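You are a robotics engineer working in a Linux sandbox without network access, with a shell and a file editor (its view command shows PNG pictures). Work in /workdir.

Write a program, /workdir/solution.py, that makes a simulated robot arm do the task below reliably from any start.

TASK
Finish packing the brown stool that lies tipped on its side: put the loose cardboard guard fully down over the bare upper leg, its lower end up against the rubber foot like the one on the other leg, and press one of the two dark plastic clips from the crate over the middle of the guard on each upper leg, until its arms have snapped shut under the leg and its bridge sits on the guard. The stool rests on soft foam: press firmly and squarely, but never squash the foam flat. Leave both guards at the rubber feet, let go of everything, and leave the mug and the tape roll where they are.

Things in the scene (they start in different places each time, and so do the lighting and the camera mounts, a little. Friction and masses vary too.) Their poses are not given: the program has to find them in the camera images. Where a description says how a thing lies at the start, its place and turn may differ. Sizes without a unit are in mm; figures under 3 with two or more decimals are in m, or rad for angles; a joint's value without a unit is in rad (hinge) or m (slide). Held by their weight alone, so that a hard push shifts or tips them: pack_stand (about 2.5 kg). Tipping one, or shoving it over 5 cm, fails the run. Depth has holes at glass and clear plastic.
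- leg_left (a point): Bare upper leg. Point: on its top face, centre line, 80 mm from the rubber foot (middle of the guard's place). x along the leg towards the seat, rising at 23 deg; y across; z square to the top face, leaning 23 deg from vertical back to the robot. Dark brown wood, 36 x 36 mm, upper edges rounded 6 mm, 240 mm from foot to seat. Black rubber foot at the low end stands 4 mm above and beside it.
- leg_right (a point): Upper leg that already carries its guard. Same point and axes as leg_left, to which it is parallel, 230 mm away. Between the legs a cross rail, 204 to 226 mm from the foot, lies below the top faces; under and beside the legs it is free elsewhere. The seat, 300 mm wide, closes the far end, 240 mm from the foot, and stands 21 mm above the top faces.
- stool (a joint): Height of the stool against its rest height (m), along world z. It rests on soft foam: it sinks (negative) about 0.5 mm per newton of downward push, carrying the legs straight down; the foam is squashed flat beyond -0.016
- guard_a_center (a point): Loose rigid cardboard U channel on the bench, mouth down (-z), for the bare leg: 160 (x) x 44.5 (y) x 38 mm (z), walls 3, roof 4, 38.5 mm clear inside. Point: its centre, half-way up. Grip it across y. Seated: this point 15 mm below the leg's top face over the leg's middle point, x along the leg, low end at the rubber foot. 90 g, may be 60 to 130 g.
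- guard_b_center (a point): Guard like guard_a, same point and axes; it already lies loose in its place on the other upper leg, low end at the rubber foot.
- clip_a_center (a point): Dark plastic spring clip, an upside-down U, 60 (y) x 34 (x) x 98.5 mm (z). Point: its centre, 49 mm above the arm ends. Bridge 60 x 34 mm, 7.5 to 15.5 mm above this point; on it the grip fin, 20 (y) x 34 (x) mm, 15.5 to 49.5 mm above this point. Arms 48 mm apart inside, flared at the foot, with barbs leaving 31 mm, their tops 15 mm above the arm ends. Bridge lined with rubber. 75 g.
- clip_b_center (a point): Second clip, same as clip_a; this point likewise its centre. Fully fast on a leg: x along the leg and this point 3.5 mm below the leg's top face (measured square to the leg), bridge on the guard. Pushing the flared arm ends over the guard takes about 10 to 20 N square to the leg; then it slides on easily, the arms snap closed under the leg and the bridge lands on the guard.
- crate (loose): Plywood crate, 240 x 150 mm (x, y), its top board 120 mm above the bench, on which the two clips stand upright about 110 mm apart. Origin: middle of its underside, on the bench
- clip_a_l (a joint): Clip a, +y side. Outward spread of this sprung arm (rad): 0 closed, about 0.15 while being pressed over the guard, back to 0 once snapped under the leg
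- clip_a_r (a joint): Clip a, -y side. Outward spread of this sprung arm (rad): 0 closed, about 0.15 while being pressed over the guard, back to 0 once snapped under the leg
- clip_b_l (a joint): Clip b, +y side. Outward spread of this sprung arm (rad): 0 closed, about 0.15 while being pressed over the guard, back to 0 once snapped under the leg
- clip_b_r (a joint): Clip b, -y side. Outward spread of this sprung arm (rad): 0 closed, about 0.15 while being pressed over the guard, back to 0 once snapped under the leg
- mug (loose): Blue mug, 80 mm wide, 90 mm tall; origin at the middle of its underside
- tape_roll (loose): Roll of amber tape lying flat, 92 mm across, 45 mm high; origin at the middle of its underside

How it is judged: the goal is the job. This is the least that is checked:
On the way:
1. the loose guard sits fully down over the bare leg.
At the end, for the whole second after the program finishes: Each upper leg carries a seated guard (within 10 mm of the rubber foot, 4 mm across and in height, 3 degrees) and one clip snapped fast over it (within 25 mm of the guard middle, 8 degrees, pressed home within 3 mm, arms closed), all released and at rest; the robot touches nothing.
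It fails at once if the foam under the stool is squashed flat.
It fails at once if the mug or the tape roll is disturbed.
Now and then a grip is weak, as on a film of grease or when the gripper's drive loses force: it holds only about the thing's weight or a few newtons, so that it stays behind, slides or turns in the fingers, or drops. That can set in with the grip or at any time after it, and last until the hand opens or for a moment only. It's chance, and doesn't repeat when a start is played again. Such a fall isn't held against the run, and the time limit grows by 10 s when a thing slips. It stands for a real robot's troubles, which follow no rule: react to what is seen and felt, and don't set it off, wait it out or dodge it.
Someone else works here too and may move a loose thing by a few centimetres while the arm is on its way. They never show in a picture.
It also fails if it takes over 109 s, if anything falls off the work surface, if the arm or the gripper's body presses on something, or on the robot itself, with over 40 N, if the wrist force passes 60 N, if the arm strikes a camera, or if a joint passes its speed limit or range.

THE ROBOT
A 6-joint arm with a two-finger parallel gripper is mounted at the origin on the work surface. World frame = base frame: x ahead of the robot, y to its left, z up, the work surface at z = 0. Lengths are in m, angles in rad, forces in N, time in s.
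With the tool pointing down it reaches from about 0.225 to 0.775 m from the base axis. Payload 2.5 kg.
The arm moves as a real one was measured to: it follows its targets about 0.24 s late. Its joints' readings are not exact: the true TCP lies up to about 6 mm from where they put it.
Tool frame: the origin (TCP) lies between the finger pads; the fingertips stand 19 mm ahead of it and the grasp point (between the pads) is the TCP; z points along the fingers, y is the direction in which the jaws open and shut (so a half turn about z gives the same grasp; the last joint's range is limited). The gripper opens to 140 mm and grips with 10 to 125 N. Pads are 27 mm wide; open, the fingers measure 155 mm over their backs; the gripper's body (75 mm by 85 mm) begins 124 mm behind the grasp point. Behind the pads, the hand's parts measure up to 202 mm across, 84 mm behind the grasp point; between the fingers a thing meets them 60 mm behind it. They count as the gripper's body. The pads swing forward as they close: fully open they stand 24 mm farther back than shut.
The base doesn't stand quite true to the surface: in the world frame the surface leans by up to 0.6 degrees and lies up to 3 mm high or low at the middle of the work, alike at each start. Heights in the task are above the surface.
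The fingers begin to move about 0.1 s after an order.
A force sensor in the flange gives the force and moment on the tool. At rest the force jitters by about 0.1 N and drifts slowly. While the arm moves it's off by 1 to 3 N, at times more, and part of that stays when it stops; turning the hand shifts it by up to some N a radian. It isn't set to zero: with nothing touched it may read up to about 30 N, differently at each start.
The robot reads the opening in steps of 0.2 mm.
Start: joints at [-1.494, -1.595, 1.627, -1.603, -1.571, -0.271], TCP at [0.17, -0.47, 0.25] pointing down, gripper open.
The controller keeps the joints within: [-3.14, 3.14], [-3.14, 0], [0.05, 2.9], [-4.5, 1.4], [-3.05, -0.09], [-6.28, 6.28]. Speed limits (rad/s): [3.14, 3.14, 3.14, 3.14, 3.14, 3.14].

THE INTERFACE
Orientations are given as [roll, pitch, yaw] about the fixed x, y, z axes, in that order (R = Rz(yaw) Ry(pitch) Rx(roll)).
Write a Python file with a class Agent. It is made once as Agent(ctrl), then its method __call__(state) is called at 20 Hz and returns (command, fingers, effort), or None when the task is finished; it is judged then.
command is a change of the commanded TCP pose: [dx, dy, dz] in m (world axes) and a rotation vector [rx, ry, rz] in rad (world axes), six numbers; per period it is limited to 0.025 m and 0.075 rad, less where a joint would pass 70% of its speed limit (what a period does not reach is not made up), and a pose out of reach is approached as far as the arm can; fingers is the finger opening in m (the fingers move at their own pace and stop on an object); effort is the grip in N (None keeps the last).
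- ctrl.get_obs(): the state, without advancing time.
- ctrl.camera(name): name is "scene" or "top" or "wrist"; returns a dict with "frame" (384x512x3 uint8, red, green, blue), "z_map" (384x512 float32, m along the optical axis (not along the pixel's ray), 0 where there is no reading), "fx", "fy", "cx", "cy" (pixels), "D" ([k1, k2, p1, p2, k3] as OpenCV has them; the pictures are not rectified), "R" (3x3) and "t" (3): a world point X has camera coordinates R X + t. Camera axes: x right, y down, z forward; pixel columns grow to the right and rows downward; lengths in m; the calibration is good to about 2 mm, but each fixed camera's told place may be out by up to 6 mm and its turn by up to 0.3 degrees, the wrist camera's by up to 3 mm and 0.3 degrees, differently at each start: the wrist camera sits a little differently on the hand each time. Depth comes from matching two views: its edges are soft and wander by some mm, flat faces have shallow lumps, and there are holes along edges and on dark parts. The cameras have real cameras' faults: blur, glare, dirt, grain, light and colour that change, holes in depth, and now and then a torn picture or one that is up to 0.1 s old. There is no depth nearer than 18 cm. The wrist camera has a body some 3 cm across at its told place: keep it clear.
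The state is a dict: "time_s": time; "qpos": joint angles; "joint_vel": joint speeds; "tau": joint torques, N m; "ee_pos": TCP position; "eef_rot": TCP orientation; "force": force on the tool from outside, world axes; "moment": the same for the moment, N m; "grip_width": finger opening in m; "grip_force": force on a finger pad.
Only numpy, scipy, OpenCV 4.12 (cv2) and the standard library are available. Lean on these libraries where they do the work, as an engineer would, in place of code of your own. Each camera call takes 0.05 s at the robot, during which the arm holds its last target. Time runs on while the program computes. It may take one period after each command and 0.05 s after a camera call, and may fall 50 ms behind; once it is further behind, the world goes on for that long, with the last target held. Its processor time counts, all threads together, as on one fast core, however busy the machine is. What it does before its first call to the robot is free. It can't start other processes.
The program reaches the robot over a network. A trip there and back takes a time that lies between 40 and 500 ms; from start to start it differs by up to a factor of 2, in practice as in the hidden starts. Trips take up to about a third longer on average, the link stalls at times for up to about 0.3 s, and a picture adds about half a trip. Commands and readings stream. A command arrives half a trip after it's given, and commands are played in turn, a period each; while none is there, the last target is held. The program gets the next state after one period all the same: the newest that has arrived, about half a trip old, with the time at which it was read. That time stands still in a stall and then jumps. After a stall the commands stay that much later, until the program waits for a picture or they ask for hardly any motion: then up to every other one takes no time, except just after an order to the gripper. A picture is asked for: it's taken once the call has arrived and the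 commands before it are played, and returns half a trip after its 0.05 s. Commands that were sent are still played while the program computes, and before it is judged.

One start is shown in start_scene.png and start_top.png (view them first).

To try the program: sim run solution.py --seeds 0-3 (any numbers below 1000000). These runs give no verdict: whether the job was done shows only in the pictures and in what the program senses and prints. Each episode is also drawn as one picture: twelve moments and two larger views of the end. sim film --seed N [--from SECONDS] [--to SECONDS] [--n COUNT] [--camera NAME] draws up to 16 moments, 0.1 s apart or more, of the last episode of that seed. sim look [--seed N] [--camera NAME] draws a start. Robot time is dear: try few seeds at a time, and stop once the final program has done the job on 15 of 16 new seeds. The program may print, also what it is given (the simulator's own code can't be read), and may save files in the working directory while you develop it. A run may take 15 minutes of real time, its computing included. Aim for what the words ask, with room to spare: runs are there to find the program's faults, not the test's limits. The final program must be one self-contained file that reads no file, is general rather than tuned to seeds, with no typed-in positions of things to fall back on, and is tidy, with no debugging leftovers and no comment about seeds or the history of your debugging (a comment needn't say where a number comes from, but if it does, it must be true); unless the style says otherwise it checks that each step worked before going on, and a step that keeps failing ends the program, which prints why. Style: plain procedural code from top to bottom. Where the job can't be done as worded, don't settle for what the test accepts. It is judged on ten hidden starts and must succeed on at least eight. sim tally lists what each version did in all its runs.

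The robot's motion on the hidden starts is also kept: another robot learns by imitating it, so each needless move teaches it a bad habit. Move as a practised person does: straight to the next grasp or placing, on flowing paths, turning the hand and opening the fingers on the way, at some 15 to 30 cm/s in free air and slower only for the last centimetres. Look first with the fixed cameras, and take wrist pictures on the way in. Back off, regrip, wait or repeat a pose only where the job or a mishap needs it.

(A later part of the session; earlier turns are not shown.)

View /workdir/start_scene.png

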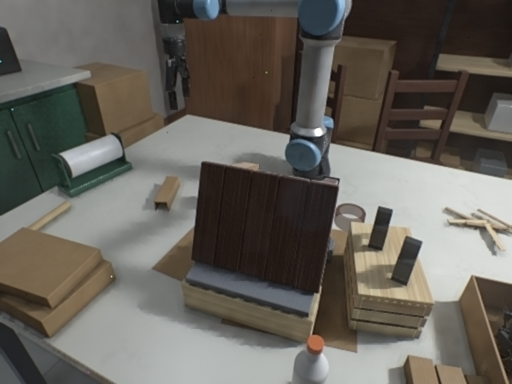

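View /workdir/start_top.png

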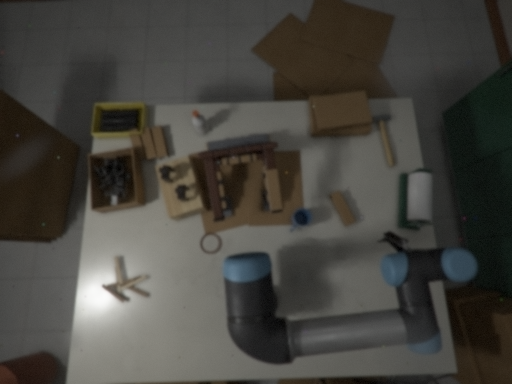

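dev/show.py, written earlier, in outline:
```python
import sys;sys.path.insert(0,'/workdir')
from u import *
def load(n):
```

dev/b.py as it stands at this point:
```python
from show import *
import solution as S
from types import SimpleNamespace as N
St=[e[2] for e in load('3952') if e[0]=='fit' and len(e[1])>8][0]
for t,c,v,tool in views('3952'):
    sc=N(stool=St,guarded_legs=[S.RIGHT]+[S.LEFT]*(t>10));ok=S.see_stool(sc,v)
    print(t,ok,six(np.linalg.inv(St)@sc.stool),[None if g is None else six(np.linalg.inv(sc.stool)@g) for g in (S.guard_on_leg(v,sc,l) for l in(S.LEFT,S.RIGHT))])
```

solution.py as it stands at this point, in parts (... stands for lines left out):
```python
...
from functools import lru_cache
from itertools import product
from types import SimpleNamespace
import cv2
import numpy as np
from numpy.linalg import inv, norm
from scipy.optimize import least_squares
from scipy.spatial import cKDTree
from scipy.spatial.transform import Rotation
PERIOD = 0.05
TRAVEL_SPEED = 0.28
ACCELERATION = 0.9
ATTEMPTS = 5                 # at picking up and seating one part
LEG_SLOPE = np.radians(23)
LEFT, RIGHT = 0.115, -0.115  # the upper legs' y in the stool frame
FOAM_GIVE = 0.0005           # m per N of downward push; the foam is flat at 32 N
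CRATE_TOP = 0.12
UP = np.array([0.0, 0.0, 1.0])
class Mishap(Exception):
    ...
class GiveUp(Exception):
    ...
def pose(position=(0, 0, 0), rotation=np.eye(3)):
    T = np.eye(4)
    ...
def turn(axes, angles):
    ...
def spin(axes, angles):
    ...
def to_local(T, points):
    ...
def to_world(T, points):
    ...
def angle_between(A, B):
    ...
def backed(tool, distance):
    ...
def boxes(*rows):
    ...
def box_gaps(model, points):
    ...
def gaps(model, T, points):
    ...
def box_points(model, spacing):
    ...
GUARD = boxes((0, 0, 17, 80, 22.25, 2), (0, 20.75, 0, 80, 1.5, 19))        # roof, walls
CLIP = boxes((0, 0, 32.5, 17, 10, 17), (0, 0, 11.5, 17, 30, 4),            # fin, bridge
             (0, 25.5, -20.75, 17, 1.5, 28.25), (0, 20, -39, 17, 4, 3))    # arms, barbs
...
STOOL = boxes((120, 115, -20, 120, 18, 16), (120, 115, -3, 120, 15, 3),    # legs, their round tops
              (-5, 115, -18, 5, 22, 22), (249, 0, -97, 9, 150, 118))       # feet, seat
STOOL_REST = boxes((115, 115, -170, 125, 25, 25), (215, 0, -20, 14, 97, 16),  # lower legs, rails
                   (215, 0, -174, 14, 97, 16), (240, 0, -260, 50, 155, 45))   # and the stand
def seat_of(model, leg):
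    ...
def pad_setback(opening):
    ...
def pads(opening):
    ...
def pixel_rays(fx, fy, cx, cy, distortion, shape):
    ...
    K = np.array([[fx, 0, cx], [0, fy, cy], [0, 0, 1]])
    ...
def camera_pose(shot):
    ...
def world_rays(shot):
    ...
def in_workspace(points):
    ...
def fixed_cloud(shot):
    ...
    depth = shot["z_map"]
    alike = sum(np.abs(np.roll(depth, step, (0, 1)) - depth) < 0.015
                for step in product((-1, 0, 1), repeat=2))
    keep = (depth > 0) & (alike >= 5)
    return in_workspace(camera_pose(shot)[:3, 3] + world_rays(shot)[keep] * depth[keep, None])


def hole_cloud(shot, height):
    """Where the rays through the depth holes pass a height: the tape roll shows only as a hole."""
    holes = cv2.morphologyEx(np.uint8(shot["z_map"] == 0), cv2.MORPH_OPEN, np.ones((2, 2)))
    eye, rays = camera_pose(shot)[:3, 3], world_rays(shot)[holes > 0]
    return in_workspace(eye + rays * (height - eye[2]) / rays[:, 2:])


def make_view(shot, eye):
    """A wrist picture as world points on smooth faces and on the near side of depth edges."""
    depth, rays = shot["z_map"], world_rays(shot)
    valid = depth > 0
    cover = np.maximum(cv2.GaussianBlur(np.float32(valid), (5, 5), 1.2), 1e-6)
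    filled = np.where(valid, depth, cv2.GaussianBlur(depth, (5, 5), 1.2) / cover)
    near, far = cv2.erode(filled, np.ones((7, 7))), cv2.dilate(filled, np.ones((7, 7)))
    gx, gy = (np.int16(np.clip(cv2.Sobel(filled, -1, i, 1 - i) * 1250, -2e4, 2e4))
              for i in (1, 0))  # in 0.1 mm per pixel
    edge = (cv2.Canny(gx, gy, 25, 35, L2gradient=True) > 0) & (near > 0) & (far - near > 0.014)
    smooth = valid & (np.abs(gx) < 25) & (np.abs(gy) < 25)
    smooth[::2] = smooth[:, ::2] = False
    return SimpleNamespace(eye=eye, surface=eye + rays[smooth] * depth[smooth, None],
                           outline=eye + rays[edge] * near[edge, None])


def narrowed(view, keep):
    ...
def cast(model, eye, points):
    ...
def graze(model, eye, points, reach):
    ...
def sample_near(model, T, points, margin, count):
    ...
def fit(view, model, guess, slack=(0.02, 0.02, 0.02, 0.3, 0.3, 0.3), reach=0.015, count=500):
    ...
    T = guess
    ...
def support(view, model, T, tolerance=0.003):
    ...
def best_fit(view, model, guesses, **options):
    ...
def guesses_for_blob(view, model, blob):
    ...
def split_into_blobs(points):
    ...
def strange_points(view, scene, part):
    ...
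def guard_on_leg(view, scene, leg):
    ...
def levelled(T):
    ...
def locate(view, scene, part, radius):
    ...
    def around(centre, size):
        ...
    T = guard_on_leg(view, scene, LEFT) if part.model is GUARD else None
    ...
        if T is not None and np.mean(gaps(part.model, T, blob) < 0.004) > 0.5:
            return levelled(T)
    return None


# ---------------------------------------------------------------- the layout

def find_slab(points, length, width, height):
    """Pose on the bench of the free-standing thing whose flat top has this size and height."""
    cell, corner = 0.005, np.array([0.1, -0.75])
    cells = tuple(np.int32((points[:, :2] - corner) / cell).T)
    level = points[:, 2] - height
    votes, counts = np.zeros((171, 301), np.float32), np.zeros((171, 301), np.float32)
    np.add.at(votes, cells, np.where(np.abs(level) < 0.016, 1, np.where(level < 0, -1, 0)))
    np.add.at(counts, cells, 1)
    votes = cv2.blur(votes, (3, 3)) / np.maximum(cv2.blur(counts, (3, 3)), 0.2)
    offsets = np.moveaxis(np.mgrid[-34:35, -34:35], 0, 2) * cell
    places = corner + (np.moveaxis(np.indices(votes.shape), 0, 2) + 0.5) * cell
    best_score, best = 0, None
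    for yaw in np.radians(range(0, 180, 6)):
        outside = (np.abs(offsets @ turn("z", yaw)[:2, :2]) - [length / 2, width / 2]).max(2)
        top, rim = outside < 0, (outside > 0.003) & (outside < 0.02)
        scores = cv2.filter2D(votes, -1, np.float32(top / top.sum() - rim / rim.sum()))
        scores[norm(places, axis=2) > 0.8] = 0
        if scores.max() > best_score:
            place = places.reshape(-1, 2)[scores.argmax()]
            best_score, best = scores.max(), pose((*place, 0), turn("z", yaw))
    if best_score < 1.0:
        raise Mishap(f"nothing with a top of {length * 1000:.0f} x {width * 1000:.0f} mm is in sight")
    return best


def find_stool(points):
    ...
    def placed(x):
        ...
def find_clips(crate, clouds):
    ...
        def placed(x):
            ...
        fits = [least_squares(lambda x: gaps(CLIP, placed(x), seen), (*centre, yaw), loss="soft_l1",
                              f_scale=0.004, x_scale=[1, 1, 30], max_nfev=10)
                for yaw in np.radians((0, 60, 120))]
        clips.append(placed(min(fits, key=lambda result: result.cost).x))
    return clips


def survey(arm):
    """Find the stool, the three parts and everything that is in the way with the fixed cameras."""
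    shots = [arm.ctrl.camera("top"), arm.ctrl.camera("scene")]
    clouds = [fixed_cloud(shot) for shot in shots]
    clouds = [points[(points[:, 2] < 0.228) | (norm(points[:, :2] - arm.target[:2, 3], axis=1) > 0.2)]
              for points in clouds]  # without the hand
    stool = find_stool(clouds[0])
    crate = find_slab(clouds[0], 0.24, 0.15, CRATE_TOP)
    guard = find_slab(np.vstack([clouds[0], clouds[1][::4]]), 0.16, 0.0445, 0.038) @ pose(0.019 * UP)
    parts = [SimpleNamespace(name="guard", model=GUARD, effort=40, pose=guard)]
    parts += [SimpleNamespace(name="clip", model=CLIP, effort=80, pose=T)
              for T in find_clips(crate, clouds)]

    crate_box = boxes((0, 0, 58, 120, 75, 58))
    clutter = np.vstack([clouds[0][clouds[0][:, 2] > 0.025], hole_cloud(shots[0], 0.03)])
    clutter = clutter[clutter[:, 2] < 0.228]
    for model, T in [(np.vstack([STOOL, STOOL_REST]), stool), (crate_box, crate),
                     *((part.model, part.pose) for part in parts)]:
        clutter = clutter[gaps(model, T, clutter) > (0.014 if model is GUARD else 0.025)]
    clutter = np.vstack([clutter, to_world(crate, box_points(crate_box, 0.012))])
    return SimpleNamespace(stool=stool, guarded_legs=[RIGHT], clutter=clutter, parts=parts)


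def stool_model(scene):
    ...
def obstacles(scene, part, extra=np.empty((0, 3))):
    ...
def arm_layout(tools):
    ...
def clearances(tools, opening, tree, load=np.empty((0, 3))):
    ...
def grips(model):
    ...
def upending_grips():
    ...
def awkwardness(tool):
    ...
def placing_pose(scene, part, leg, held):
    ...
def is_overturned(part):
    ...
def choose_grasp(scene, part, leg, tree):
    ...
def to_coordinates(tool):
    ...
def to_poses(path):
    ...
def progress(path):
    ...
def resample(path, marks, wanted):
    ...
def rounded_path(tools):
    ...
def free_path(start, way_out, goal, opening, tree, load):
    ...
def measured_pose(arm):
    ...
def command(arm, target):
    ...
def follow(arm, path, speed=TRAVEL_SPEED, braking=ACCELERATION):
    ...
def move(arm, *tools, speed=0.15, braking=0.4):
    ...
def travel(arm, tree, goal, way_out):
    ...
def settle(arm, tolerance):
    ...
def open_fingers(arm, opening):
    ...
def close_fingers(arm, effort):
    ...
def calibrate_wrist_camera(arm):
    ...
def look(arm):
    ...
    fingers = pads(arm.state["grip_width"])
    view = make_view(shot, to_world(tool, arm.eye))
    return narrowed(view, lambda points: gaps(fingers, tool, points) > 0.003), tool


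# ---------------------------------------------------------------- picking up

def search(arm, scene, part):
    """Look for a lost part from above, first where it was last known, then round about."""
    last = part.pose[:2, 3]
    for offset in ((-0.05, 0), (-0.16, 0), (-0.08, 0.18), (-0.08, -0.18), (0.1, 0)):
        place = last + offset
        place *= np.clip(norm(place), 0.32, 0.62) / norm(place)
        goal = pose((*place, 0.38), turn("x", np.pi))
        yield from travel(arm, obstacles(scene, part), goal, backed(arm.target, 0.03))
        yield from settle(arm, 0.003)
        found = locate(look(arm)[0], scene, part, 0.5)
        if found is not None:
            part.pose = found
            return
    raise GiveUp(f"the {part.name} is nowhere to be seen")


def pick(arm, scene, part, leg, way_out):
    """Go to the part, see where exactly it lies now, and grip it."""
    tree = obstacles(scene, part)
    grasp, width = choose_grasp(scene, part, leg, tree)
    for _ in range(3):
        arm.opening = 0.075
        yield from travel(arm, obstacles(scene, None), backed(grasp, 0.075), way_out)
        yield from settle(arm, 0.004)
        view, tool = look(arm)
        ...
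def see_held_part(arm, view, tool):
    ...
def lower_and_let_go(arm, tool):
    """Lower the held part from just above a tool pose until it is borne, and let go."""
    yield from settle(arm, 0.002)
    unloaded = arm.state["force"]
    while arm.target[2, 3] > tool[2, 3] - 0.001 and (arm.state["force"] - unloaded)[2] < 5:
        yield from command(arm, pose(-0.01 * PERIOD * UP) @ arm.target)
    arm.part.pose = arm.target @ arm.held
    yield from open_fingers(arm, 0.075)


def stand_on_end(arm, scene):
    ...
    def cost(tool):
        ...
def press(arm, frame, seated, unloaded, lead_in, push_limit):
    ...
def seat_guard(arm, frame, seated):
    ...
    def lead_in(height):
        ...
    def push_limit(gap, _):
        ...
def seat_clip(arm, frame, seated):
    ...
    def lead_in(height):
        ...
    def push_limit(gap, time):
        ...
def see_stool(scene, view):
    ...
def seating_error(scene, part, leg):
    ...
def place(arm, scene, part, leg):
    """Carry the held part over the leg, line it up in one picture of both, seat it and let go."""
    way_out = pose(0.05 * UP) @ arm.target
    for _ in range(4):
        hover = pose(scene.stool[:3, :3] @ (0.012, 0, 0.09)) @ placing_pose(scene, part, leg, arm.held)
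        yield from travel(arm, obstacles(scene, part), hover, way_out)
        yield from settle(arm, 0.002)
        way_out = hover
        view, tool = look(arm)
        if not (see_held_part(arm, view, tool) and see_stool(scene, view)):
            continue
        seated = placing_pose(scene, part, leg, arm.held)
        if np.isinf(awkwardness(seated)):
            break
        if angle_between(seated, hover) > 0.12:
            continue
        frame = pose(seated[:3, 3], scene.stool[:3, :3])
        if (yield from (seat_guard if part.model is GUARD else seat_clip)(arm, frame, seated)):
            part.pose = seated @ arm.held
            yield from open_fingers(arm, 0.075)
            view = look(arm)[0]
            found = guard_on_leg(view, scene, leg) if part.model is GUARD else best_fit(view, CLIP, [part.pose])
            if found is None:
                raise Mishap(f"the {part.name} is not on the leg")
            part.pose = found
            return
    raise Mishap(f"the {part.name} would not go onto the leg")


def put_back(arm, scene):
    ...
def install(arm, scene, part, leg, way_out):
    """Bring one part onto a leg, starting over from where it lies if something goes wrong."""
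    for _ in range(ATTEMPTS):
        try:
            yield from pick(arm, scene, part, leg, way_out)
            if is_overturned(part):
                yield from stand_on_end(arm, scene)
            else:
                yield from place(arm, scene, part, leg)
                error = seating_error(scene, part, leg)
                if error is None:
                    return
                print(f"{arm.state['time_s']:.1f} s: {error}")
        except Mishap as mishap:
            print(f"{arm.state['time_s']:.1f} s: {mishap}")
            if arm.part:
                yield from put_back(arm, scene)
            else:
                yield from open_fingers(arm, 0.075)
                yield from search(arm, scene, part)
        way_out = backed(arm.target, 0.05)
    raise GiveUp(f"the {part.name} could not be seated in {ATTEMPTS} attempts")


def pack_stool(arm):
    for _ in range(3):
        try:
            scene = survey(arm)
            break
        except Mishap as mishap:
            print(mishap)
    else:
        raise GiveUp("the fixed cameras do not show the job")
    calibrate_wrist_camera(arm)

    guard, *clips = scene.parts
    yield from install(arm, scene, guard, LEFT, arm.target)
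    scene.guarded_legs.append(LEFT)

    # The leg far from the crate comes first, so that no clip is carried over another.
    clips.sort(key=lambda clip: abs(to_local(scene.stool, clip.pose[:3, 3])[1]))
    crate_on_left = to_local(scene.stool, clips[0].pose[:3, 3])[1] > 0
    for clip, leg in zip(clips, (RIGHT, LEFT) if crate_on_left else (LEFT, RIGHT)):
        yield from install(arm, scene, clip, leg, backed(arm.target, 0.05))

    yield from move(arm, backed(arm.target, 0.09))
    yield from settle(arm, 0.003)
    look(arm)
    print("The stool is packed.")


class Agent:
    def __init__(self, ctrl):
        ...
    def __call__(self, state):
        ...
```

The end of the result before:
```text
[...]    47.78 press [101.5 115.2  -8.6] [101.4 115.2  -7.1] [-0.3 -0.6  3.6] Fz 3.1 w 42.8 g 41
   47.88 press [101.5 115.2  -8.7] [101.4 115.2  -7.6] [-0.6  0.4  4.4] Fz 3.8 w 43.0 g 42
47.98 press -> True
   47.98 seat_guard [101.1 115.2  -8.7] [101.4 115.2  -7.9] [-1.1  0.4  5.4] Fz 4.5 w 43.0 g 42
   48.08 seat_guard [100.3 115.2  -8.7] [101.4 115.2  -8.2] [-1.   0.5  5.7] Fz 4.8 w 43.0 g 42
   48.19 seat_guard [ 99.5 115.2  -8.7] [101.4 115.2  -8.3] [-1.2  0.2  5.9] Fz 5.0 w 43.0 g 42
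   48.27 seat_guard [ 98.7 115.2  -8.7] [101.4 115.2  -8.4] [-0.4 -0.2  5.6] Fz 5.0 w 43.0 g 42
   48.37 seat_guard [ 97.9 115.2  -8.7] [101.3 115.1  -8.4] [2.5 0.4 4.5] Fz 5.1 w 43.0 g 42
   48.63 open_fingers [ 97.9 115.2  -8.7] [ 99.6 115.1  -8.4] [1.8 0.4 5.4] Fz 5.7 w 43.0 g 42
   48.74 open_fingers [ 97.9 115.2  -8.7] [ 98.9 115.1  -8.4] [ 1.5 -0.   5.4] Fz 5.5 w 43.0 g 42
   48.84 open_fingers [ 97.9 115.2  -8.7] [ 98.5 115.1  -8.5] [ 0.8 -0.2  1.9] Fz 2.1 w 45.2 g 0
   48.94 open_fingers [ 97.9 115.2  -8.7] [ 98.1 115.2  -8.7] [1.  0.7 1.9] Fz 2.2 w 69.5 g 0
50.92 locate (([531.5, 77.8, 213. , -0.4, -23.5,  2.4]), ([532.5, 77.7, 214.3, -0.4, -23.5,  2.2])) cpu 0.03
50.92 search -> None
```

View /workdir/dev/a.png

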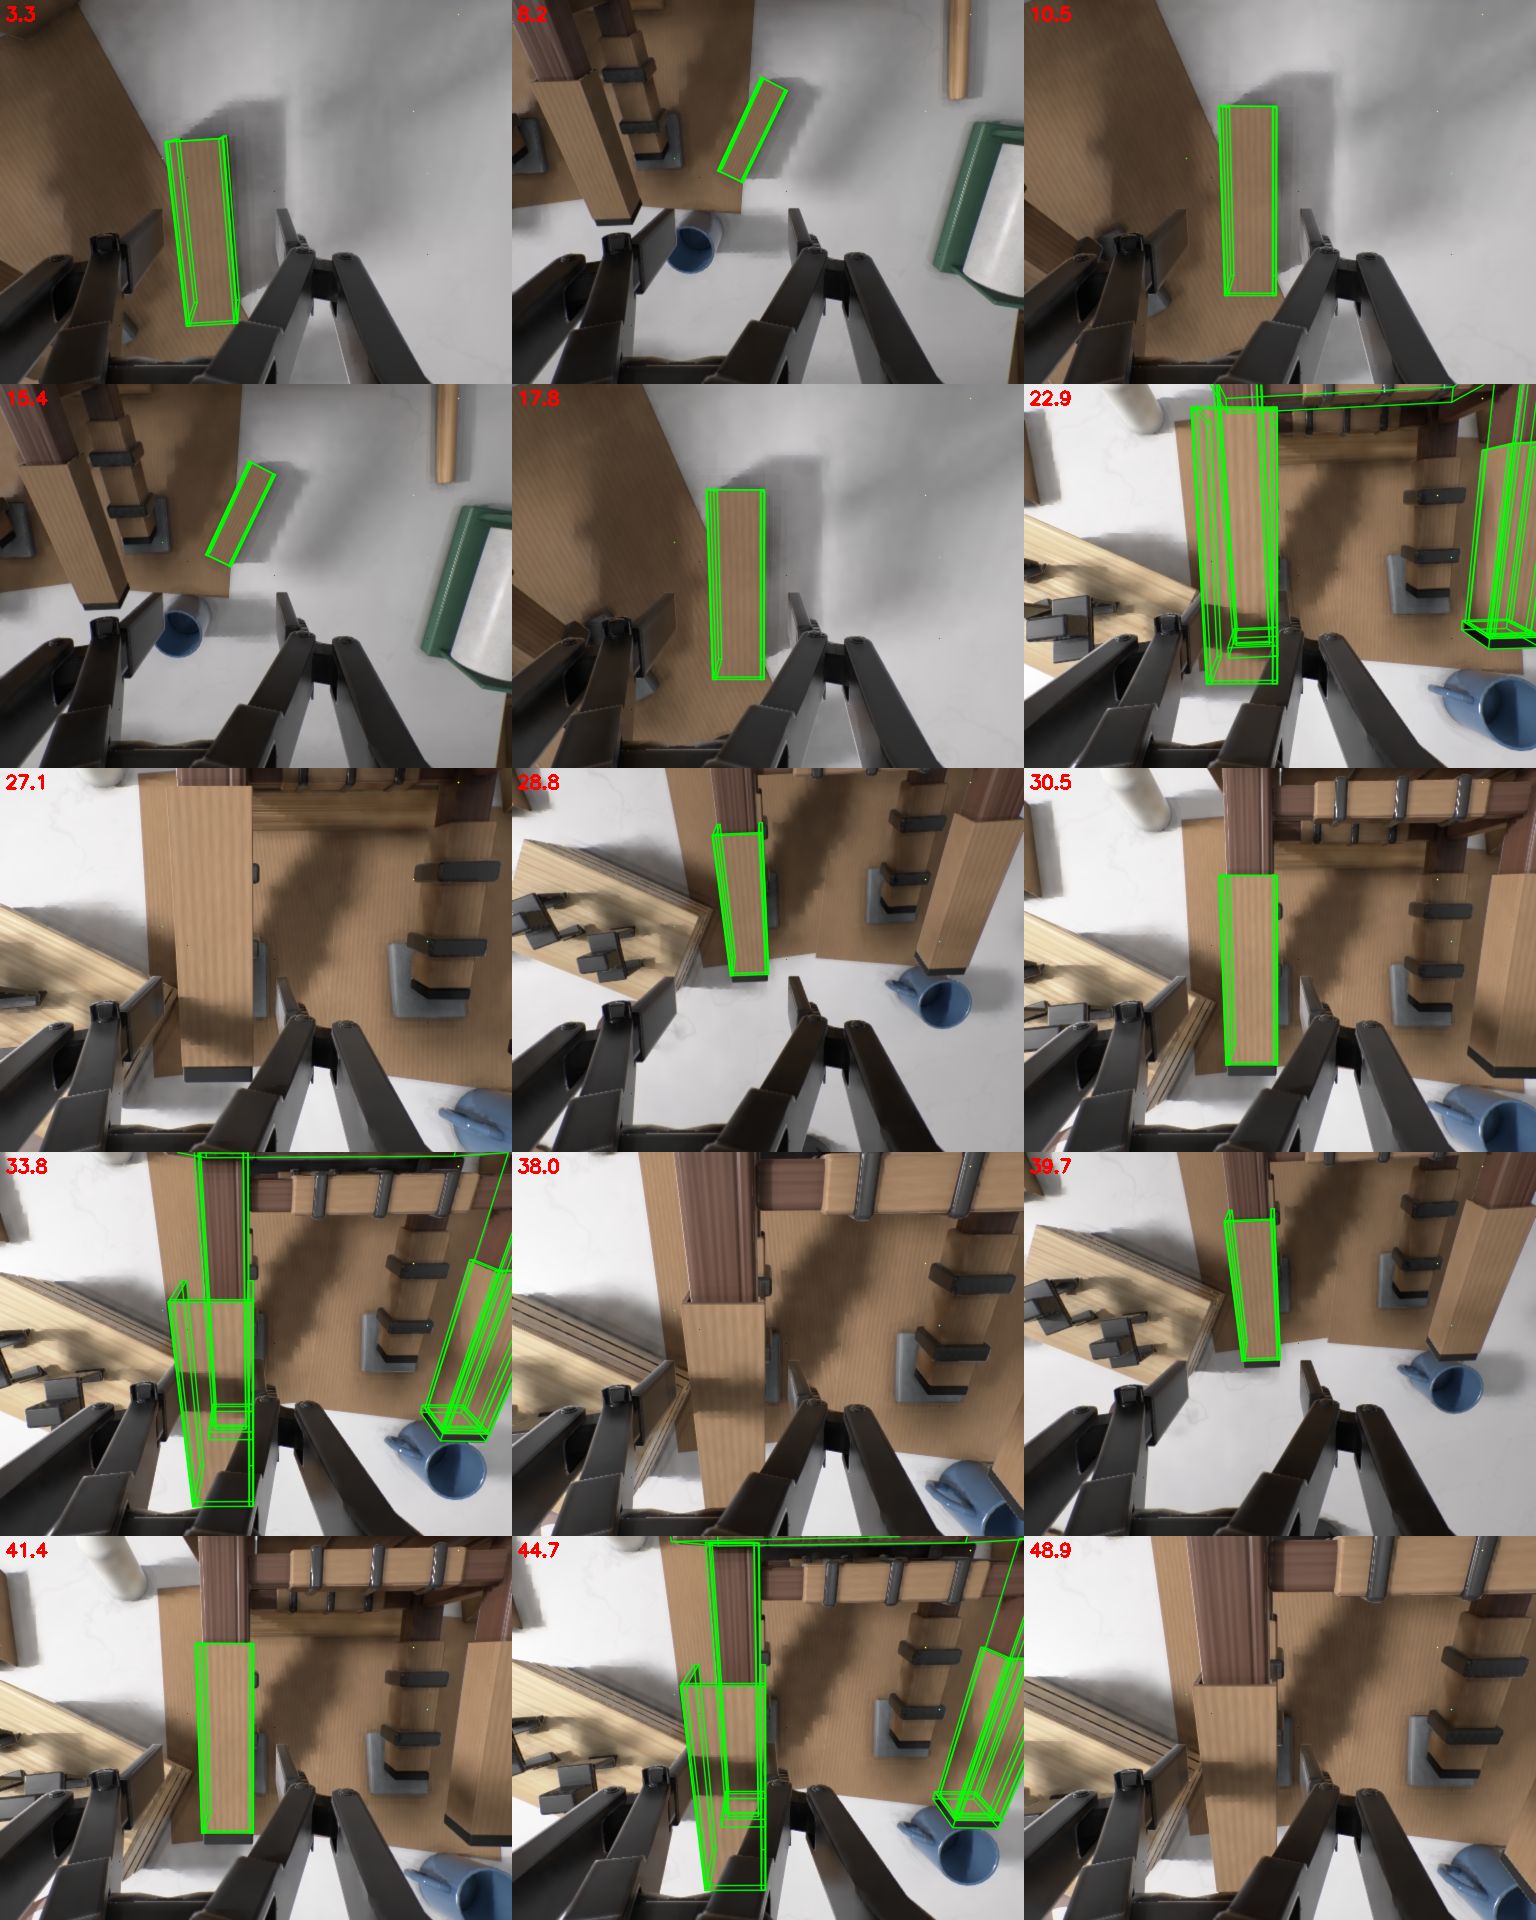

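```bash
cd /workdir/dev; python3 show.py 3952 a 4.8 6.1;python3 show.py 3952 a 12.3 13.4; cat > b.py <<'E'
from show import *
import solution as S
for e in [e for e in load('3952') if e[0]=='args'][:4]:
    sc,p,_=pickle.loads(e[1]);p.model=S.GUARD
    q=S.to_local(p.pose,sc.clutter);print(six(p.pose),(q[(abs(q[:,:2])<[.12,.08]).all(1)]*1e3).round())
I=[]
from types import SimpleNamespace as N
for f in sorted(glob.glob('d0/*')):
    d=pickle.load(open(f,'rb'))
    arm=N(ctrl=N(camera=lambda n:d[n][0]),state=d['st']);arm.target=S.measured_pose(arm);sc=S.survey(arm)
    im=np.zeros((350,500,3),np.uint8);P=S.obstacles(sc,None).data;P=P[np.argsort(P[:,2])]
    i=((.95-P[:,0])/.0025).astype(int).clip(0,349);j=((.625-P[:,1])/.0025).astype(int).clip(0,499)
    im[i,j]=cv2.applyColorMap(np.uint8((P[:,2]*600+40).clip(0,255))[:,None],cv2.COLORMAP_TURBO)[:,0];I.append(cv2.dilate(im,np.ones((2,2))))
cv2.imwrite('a.png',np.vstack([np.hstack(I[:4]),np.hstack(I[4:])]))
E
python3 b.py
```

View /workdir/dev/a.png

```text
   4.89 close_fingers [ 549.1 -313.9   30. ] [ 549.1 -314.    34. ] [ 0.3  1.  -0.4] Fz -0.4 w 70.5 g 0
   4.98 close_fingers [ 549.1 -313.9   30. ] [ 549.1 -313.9   31.9] [-0.5  0.4 -1.2] Fz -1.2 w 70.5 g 0
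   5.07 close_fingers [ 549.1 -313.9   30. ] [ 549.1 -313.9   31. ] [ 1.6 -0.3 -0. ] Fz -0.0 w 70.5 g 0
   5.19 close_fingers [ 549.1 -313.9   30. ] [ 549.1 -313.9   30.3] [ 1.3  0.4 -0.4] Fz -0.4 w 56.4 g 0
   5.29 close_fingers [ 549.1 -313.9   30. ] [ 549.3 -314.1   30.5] [0.3 0.7 2.7] Fz 2.7 w 43.0 g 40
   5.39 travel [ 549.1 -313.9   34.4] [ 549.3 -314.1   30.5] [-0.3  0.9  4.6] Fz 4.6 w 43.0 g 40
   5.49 travel [ 549.1 -313.9   47.4] [ 549.3 -314.1   30.4] [1.  0.6 3. ] Fz 3.0 w 43.0 g 40
   5.59 travel [ 549.1 -313.9   69.3] [ 549.2 -314.    30.2] [ 1.2  0.4 -0.8] Fz -0.8 w 44.2 g 6
   5.69 travel [ 549.1 -313.9   96.7] [ 549.  -313.8   31.7] [ 0.8  0.2 -1.3] Fz -1.3 w 44.2 g 6
   5.78 travel [ 549.1 -313.9  124.3] [ 548.9 -313.8   37.2] [ 1.  -0.5 -2.3] Fz -2.3 w 44.2 g 5
   5.89 travel [ 549.1 -313.9  151.9] [ 549.1 -313.9   50.9] [-0.1  1.9 -1.4] Fz -1.4 w 44.2 g 4
   5.99 open_fingers [ 549.1 -313.9  165.7] [ 549.4 -314.2   70.4] [-0.7  0.9 -1.5] Fz -1.5 w 22.7 g 0
   6.09 open_fingers [ 549.1 -313.9  165.7] [ 549.8 -314.5   94.1] [ 0.1 -0.1 -0.6] Fz -0.6 w 0.2 g 0
   12.35 close_fingers [ 513.4 -296.5   30.1] [ 513.4 -296.5   31.3] [0.1 0.2 0.3] Fz 0.3 w 70.5 g 0
   12.46 close_fingers [ 513.4 -296.5   30.1] [ 513.4 -296.5   30.6] [-0.2 -0.3  0.2] Fz 0.2 w 54.4 g 0
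   12.56 close_fingers [ 513.4 -296.5   30.1] [ 513.6 -296.7   30.6] [-1.1  1.5  6.7] Fz 6.7 w 43.0 g 40
   12.65 travel [ 513.4 -296.5   34.5] [ 513.6 -296.7   30.6] [-1.6  2.   6.7] Fz 6.7 w 43.0 g 40
   12.75 travel [ 513.4 -296.5   47.9] [ 513.6 -296.7   30.5] [-0.2 -0.4  1. ] Fz 1.0 w 43.3 g 29
   12.85 travel [ 513.4 -296.5   70.2] [ 513.5 -296.6   30.3] [-0.4  0.2  0.3] Fz 0.3 w 44.4 g 4
   12.96 travel [ 513.4 -296.5   97.9] [ 513.3 -296.4   31.9] [ 0.4  0.1 -1.2] Fz -1.2 w 44.4 g 3
   13.04 travel [ 513.4 -296.5  125.8] [ 513.2 -296.4   36.8] [-0.1 -0.  -1.4] Fz -1.4 w 44.4 g 3
   13.15 travel [ 513.4 -296.5  153.7] [ 513.4 -296.5   50.1] [ 1.   0.2 -2.2] Fz -2.2 w 44.4 g 2
   13.26 open_fingers [ 513.4 -296.5  167.6] [ 513.8 -296.8   70.5] [-1.6 -1.  -2.3] Fz -2.3 w 21.8 g 0
   13.35 open_fingers [ 513.4 -296.5  167.6] [ 514.1 -297.1   91.6] [ 0.2 -0.6  0.1] Fz 0.1 w 0.2 g 0
[ 562.5 -342.5   19.     0.     0.   150. ] [[-43. -17.  34.]
 [-27.   2.  34.]
 [ -6.  14.  34.]
 [120. -78.  11.]]
[ 549.42 -314.19   62.42   -0.01   -0.05  153.45] [[-68.   5.  -9.]
 [-51.  24. -10.]
 [-30.  33. -10.]
 [ 84. -73. -33.]
 [ 82. -69. -33.]
 [ 88. -71. -33.]
 [ 86. -67. -33.]
 [ 92. -69. -33.]
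 [ 90. -65. -33.]
 [ 97. -67. -33.]
 [ 94. -63. -33.]
 [113. -69. -33.]
 [111. -65. -33.]
 [118. -67. -33.]
 [115. -63. -33.]]
[ 548.82 -314.86   22.43    0.      0.    153.71] [[-69.   5.  31.]
 [-51.  23.  30.]
 [-30.  33.  30.]
 [ 83. -75.   8.]
 [ 81. -71.   8.]
 [ 88. -73.   8.]
 [ 85. -69.   8.]
 [ 92. -71.   8.]
 [ 90. -67.   8.]
 [ 96. -69.   8.]
 [ 94. -65.   8.]
 [113. -71.   8.]
 [111. -67.   8.]
 [117. -69.   8.]
 [115. -65.   8.]]
[ 549.57 -314.61   62.42   -0.01   -0.05  153.58] [[-68.   5.  -9.]
 [-51.  23. -10.]
 [-30.  33. -10.]
 [ 84. -74. -33.]
 [ 82. -70. -33.]
 [ 88. -72. -33.]
 [ 86. -68. -33.]
 [ 93. -70. -33.]
 [ 90. -66. -33.]
 [ 97. -68. -33.]
 [ 95. -64. -33.]
 [114. -70. -33.]
 [111. -66. -33.]
 [118. -68. -33.]
 [116. -64. -33.]]
```

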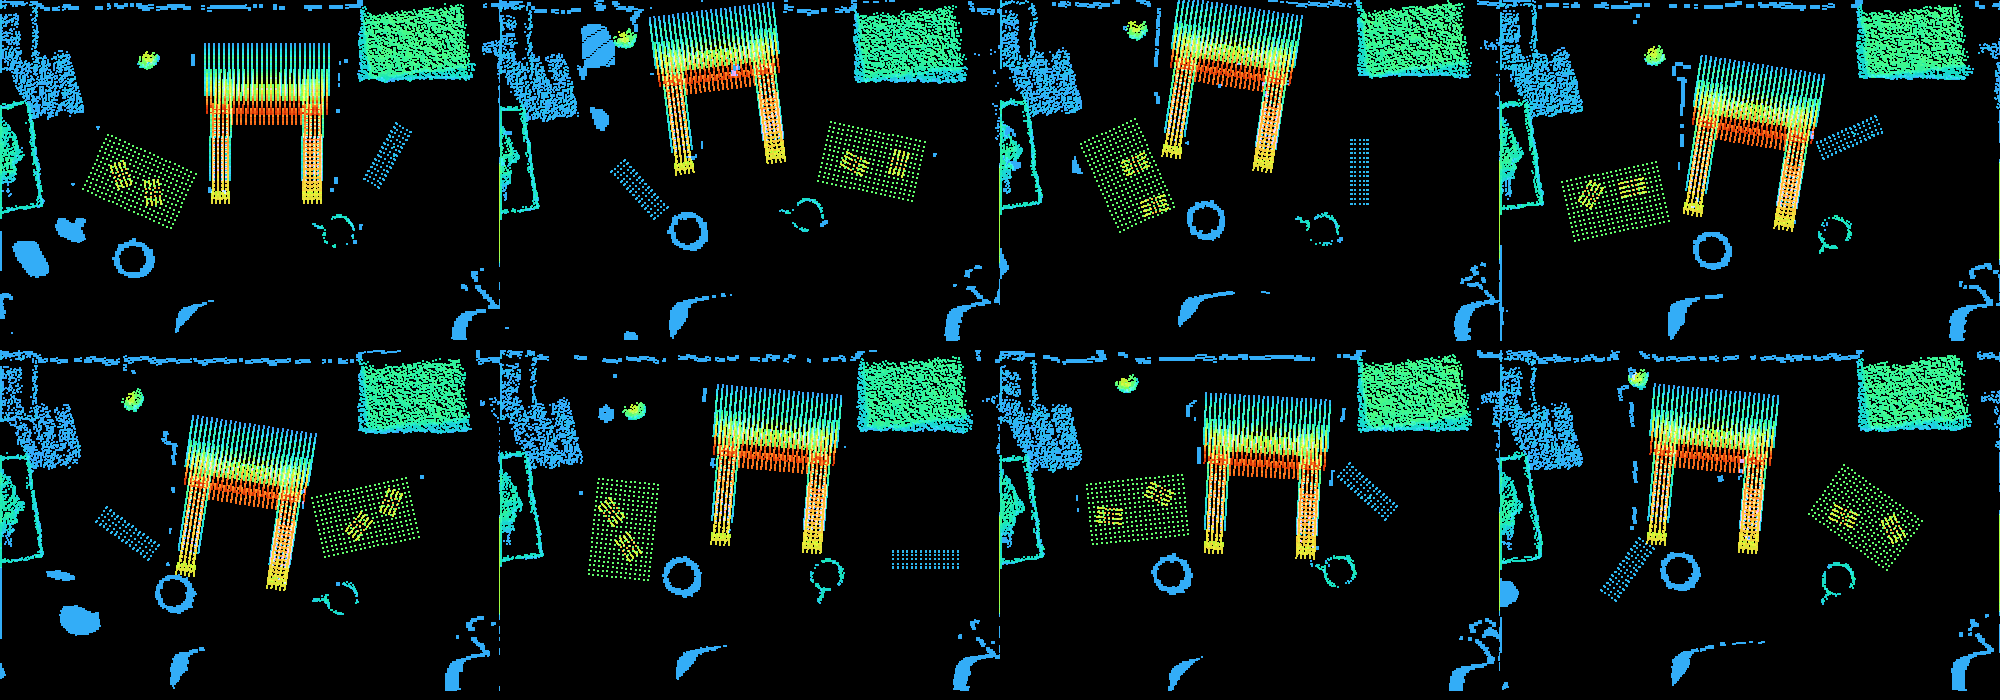

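```bash
cd /workdir; cat > dev/ed.py <<'E'
s=open('/workdir/solution.py').read()
def rep(a,b):
    global s
    assert s.count(a)==1,(s.count(a),a)
    s=s.replace(a,b)
def span(a,b,new):
    i=s.index(a);rep(s[i:s.index(b,i)],new)
def save(): open('/workdir/solution.py','w').write(s)
E
cd dev; python3 - <<'E'
from ed import *
span('def hole_cloud','def make_view','')
rep('def survey(arm):','''def find_tape(shot):
    """Points on the tape roll, which shows only as a ring-shaped hole in the depth."""
    eye, rays = camera_pose(shot)[:3, 3], world_rays(shot)[shot["z_map"] == 0]
    holes = np.zeros(GRID.shape[:2], np.float32)
    holes[grid_cells(in_workspace(eye + rays * (0.025 - eye[2]) / rays[:, 2:]))] = 1
    radius = CELL * norm(np.mgrid[-10:11, -10:11], axis=0)
    scores = cv2.filter2D(holes, -1, np.float32(1.0 * (radius < 0.05) - 3.0 * (radius < 0.03)))
    centre = GRID.reshape(-1, 2)[scores.argmax()]
    return np.array([(*(centre + 0.046 * np.array([np.cos(a), np.sin(a)])), z)
                     for a, z in product(np.radians(range(0, 360, 10)), (0.015, 0.03, 0.045))])


def survey(arm):''')
span('def find_slab','    if best_score < 1.0','''CELL = 0.005
GRID = np.moveaxis(np.mgrid[0.1:0.951:CELL, -0.75:0.751:CELL], 0, 2)  # x and y over the workspace


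def grid_cells(points):
    return tuple(np.int32((points[:, :2] - GRID[0, 0]) / CELL + 0.5).T)


def find_slab(points, length, width, height):
    """Pose on the bench of the free-standing thing whose flat top has this size and height."""
    level = points[:, 2] - height
    votes, counts = np.zeros((2, *GRID.shape[:2]), np.float32)
    np.add.at(votes, grid_cells(points), np.where(np.abs(level) < 0.016, 1, np.where(level < 0, -1, 0)))
    np.add.at(counts, grid_cells(points), 1)
    votes = cv2.blur(votes, (3, 3)) / np.maximum(cv2.blur(counts, (3, 3)), 0.2)
    offsets = CELL * np.moveaxis(np.mgrid[-34:35, -34:35], 0, 2)
    in_reach = norm(GRID, axis=2) < 0.8
    best_score, best = 0, None
    for yaw in np.radians(range(0, 180, 6)):
        outside = (np.abs(offsets @ turn("z", yaw)[:2, :2]) - [length / 2, width / 2]).max(2)
        top, rim = outside < 0, (outside > 0.003) & (outside < 0.02)
        scores = in_reach * cv2.filter2D(votes, -1, np.float32(top / top.sum() - rim / rim.sum()))
        if scores.max() > best_score:
            place = GRID.reshape(-1, 2)[scores.argmax()]
            best_score, best = scores.max(), pose((*place, 0), turn("z", yaw))
''')
span('    crate_box = boxes','    return SimpleNamespace(stool=stool','''    clutter = clouds[0][(clouds[0][:, 2] > 0.028) & (clouds[0][:, 2] < 0.228)]
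    for model, T in ((np.vstack([STOOL, STOOL_REST]), stool), (boxes((0, 0, 110, 120, 75, 110)), crate),
                     (boxes((0, 0, 0, 75, 15, 25)), guard)):
        clutter = clutter[gaps(model, T, clutter) > 0.025]
    crate_points = to_world(crate, box_points(boxes((0, 0, 58, 120, 75, 58)), 0.012))
    clutter = np.vstack([clutter, crate_points, find_tape(shots[0])])
''')
span('def search','def pick','''def search(arm, scene, part):
    """See where a part has got to: from where the hand is, from a little back, then from on high."""
    last = part.pose[:2, 3]
    viewpoints = [arm.target, backed(arm.target, 0.07)]
    for offset in ((-0.05, 0), (-0.16, 0), (-0.08, 0.18), (-0.08, -0.18), (0.1, 0)):
        place = last + offset
        place *= np.clip(norm(place), 0.32, 0.62) / norm(place)
        viewpoints.append(pose((*place, 0.38), turn("x", np.pi)))
    for viewpoint in viewpoints:
        if viewpoint is not arm.target:
            yield from travel(arm, obstacles(scene, part), viewpoint, backed(arm.target, 0.02))
        yield from settle(arm, 0.003)
        found = locate(look(arm)[0], scene, part, 0.5)
        if found is not None:
            part.pose = found
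            return
    raise GiveUp(f"the {part.name} is nowhere to be seen")


''')
span('''            yield from open_fingers(arm, 0.075)
            view = look''','    raise Mishap(f"the {part.name} would not','''            yield from open_fingers(arm, 0.075)
            return
''')
span('''                error = seating_error''','    raise GiveUp(f"the {part.name} could not','''        except Mishap as mishap:
            print(f"{arm.state['time_s']:.1f} s: {mishap}")
            if arm.part:
                yield from put_back(arm, scene)
            yield from open_fingers(arm, 0.075)
        yield from search(arm, scene, part)
        if seating_error(scene, part, leg) is None:
            return
        way_out = backed(arm.target, max(0.05 - norm(arm.target[:3, 3] - part.pose[:3, 3]) / 4, 0))
''')
save()
E
cd ..;sim run dev/wrap.py --seeds 3; cd dev;  python3 show.py 3952 sfp 14 100 | cut -c1-150
```

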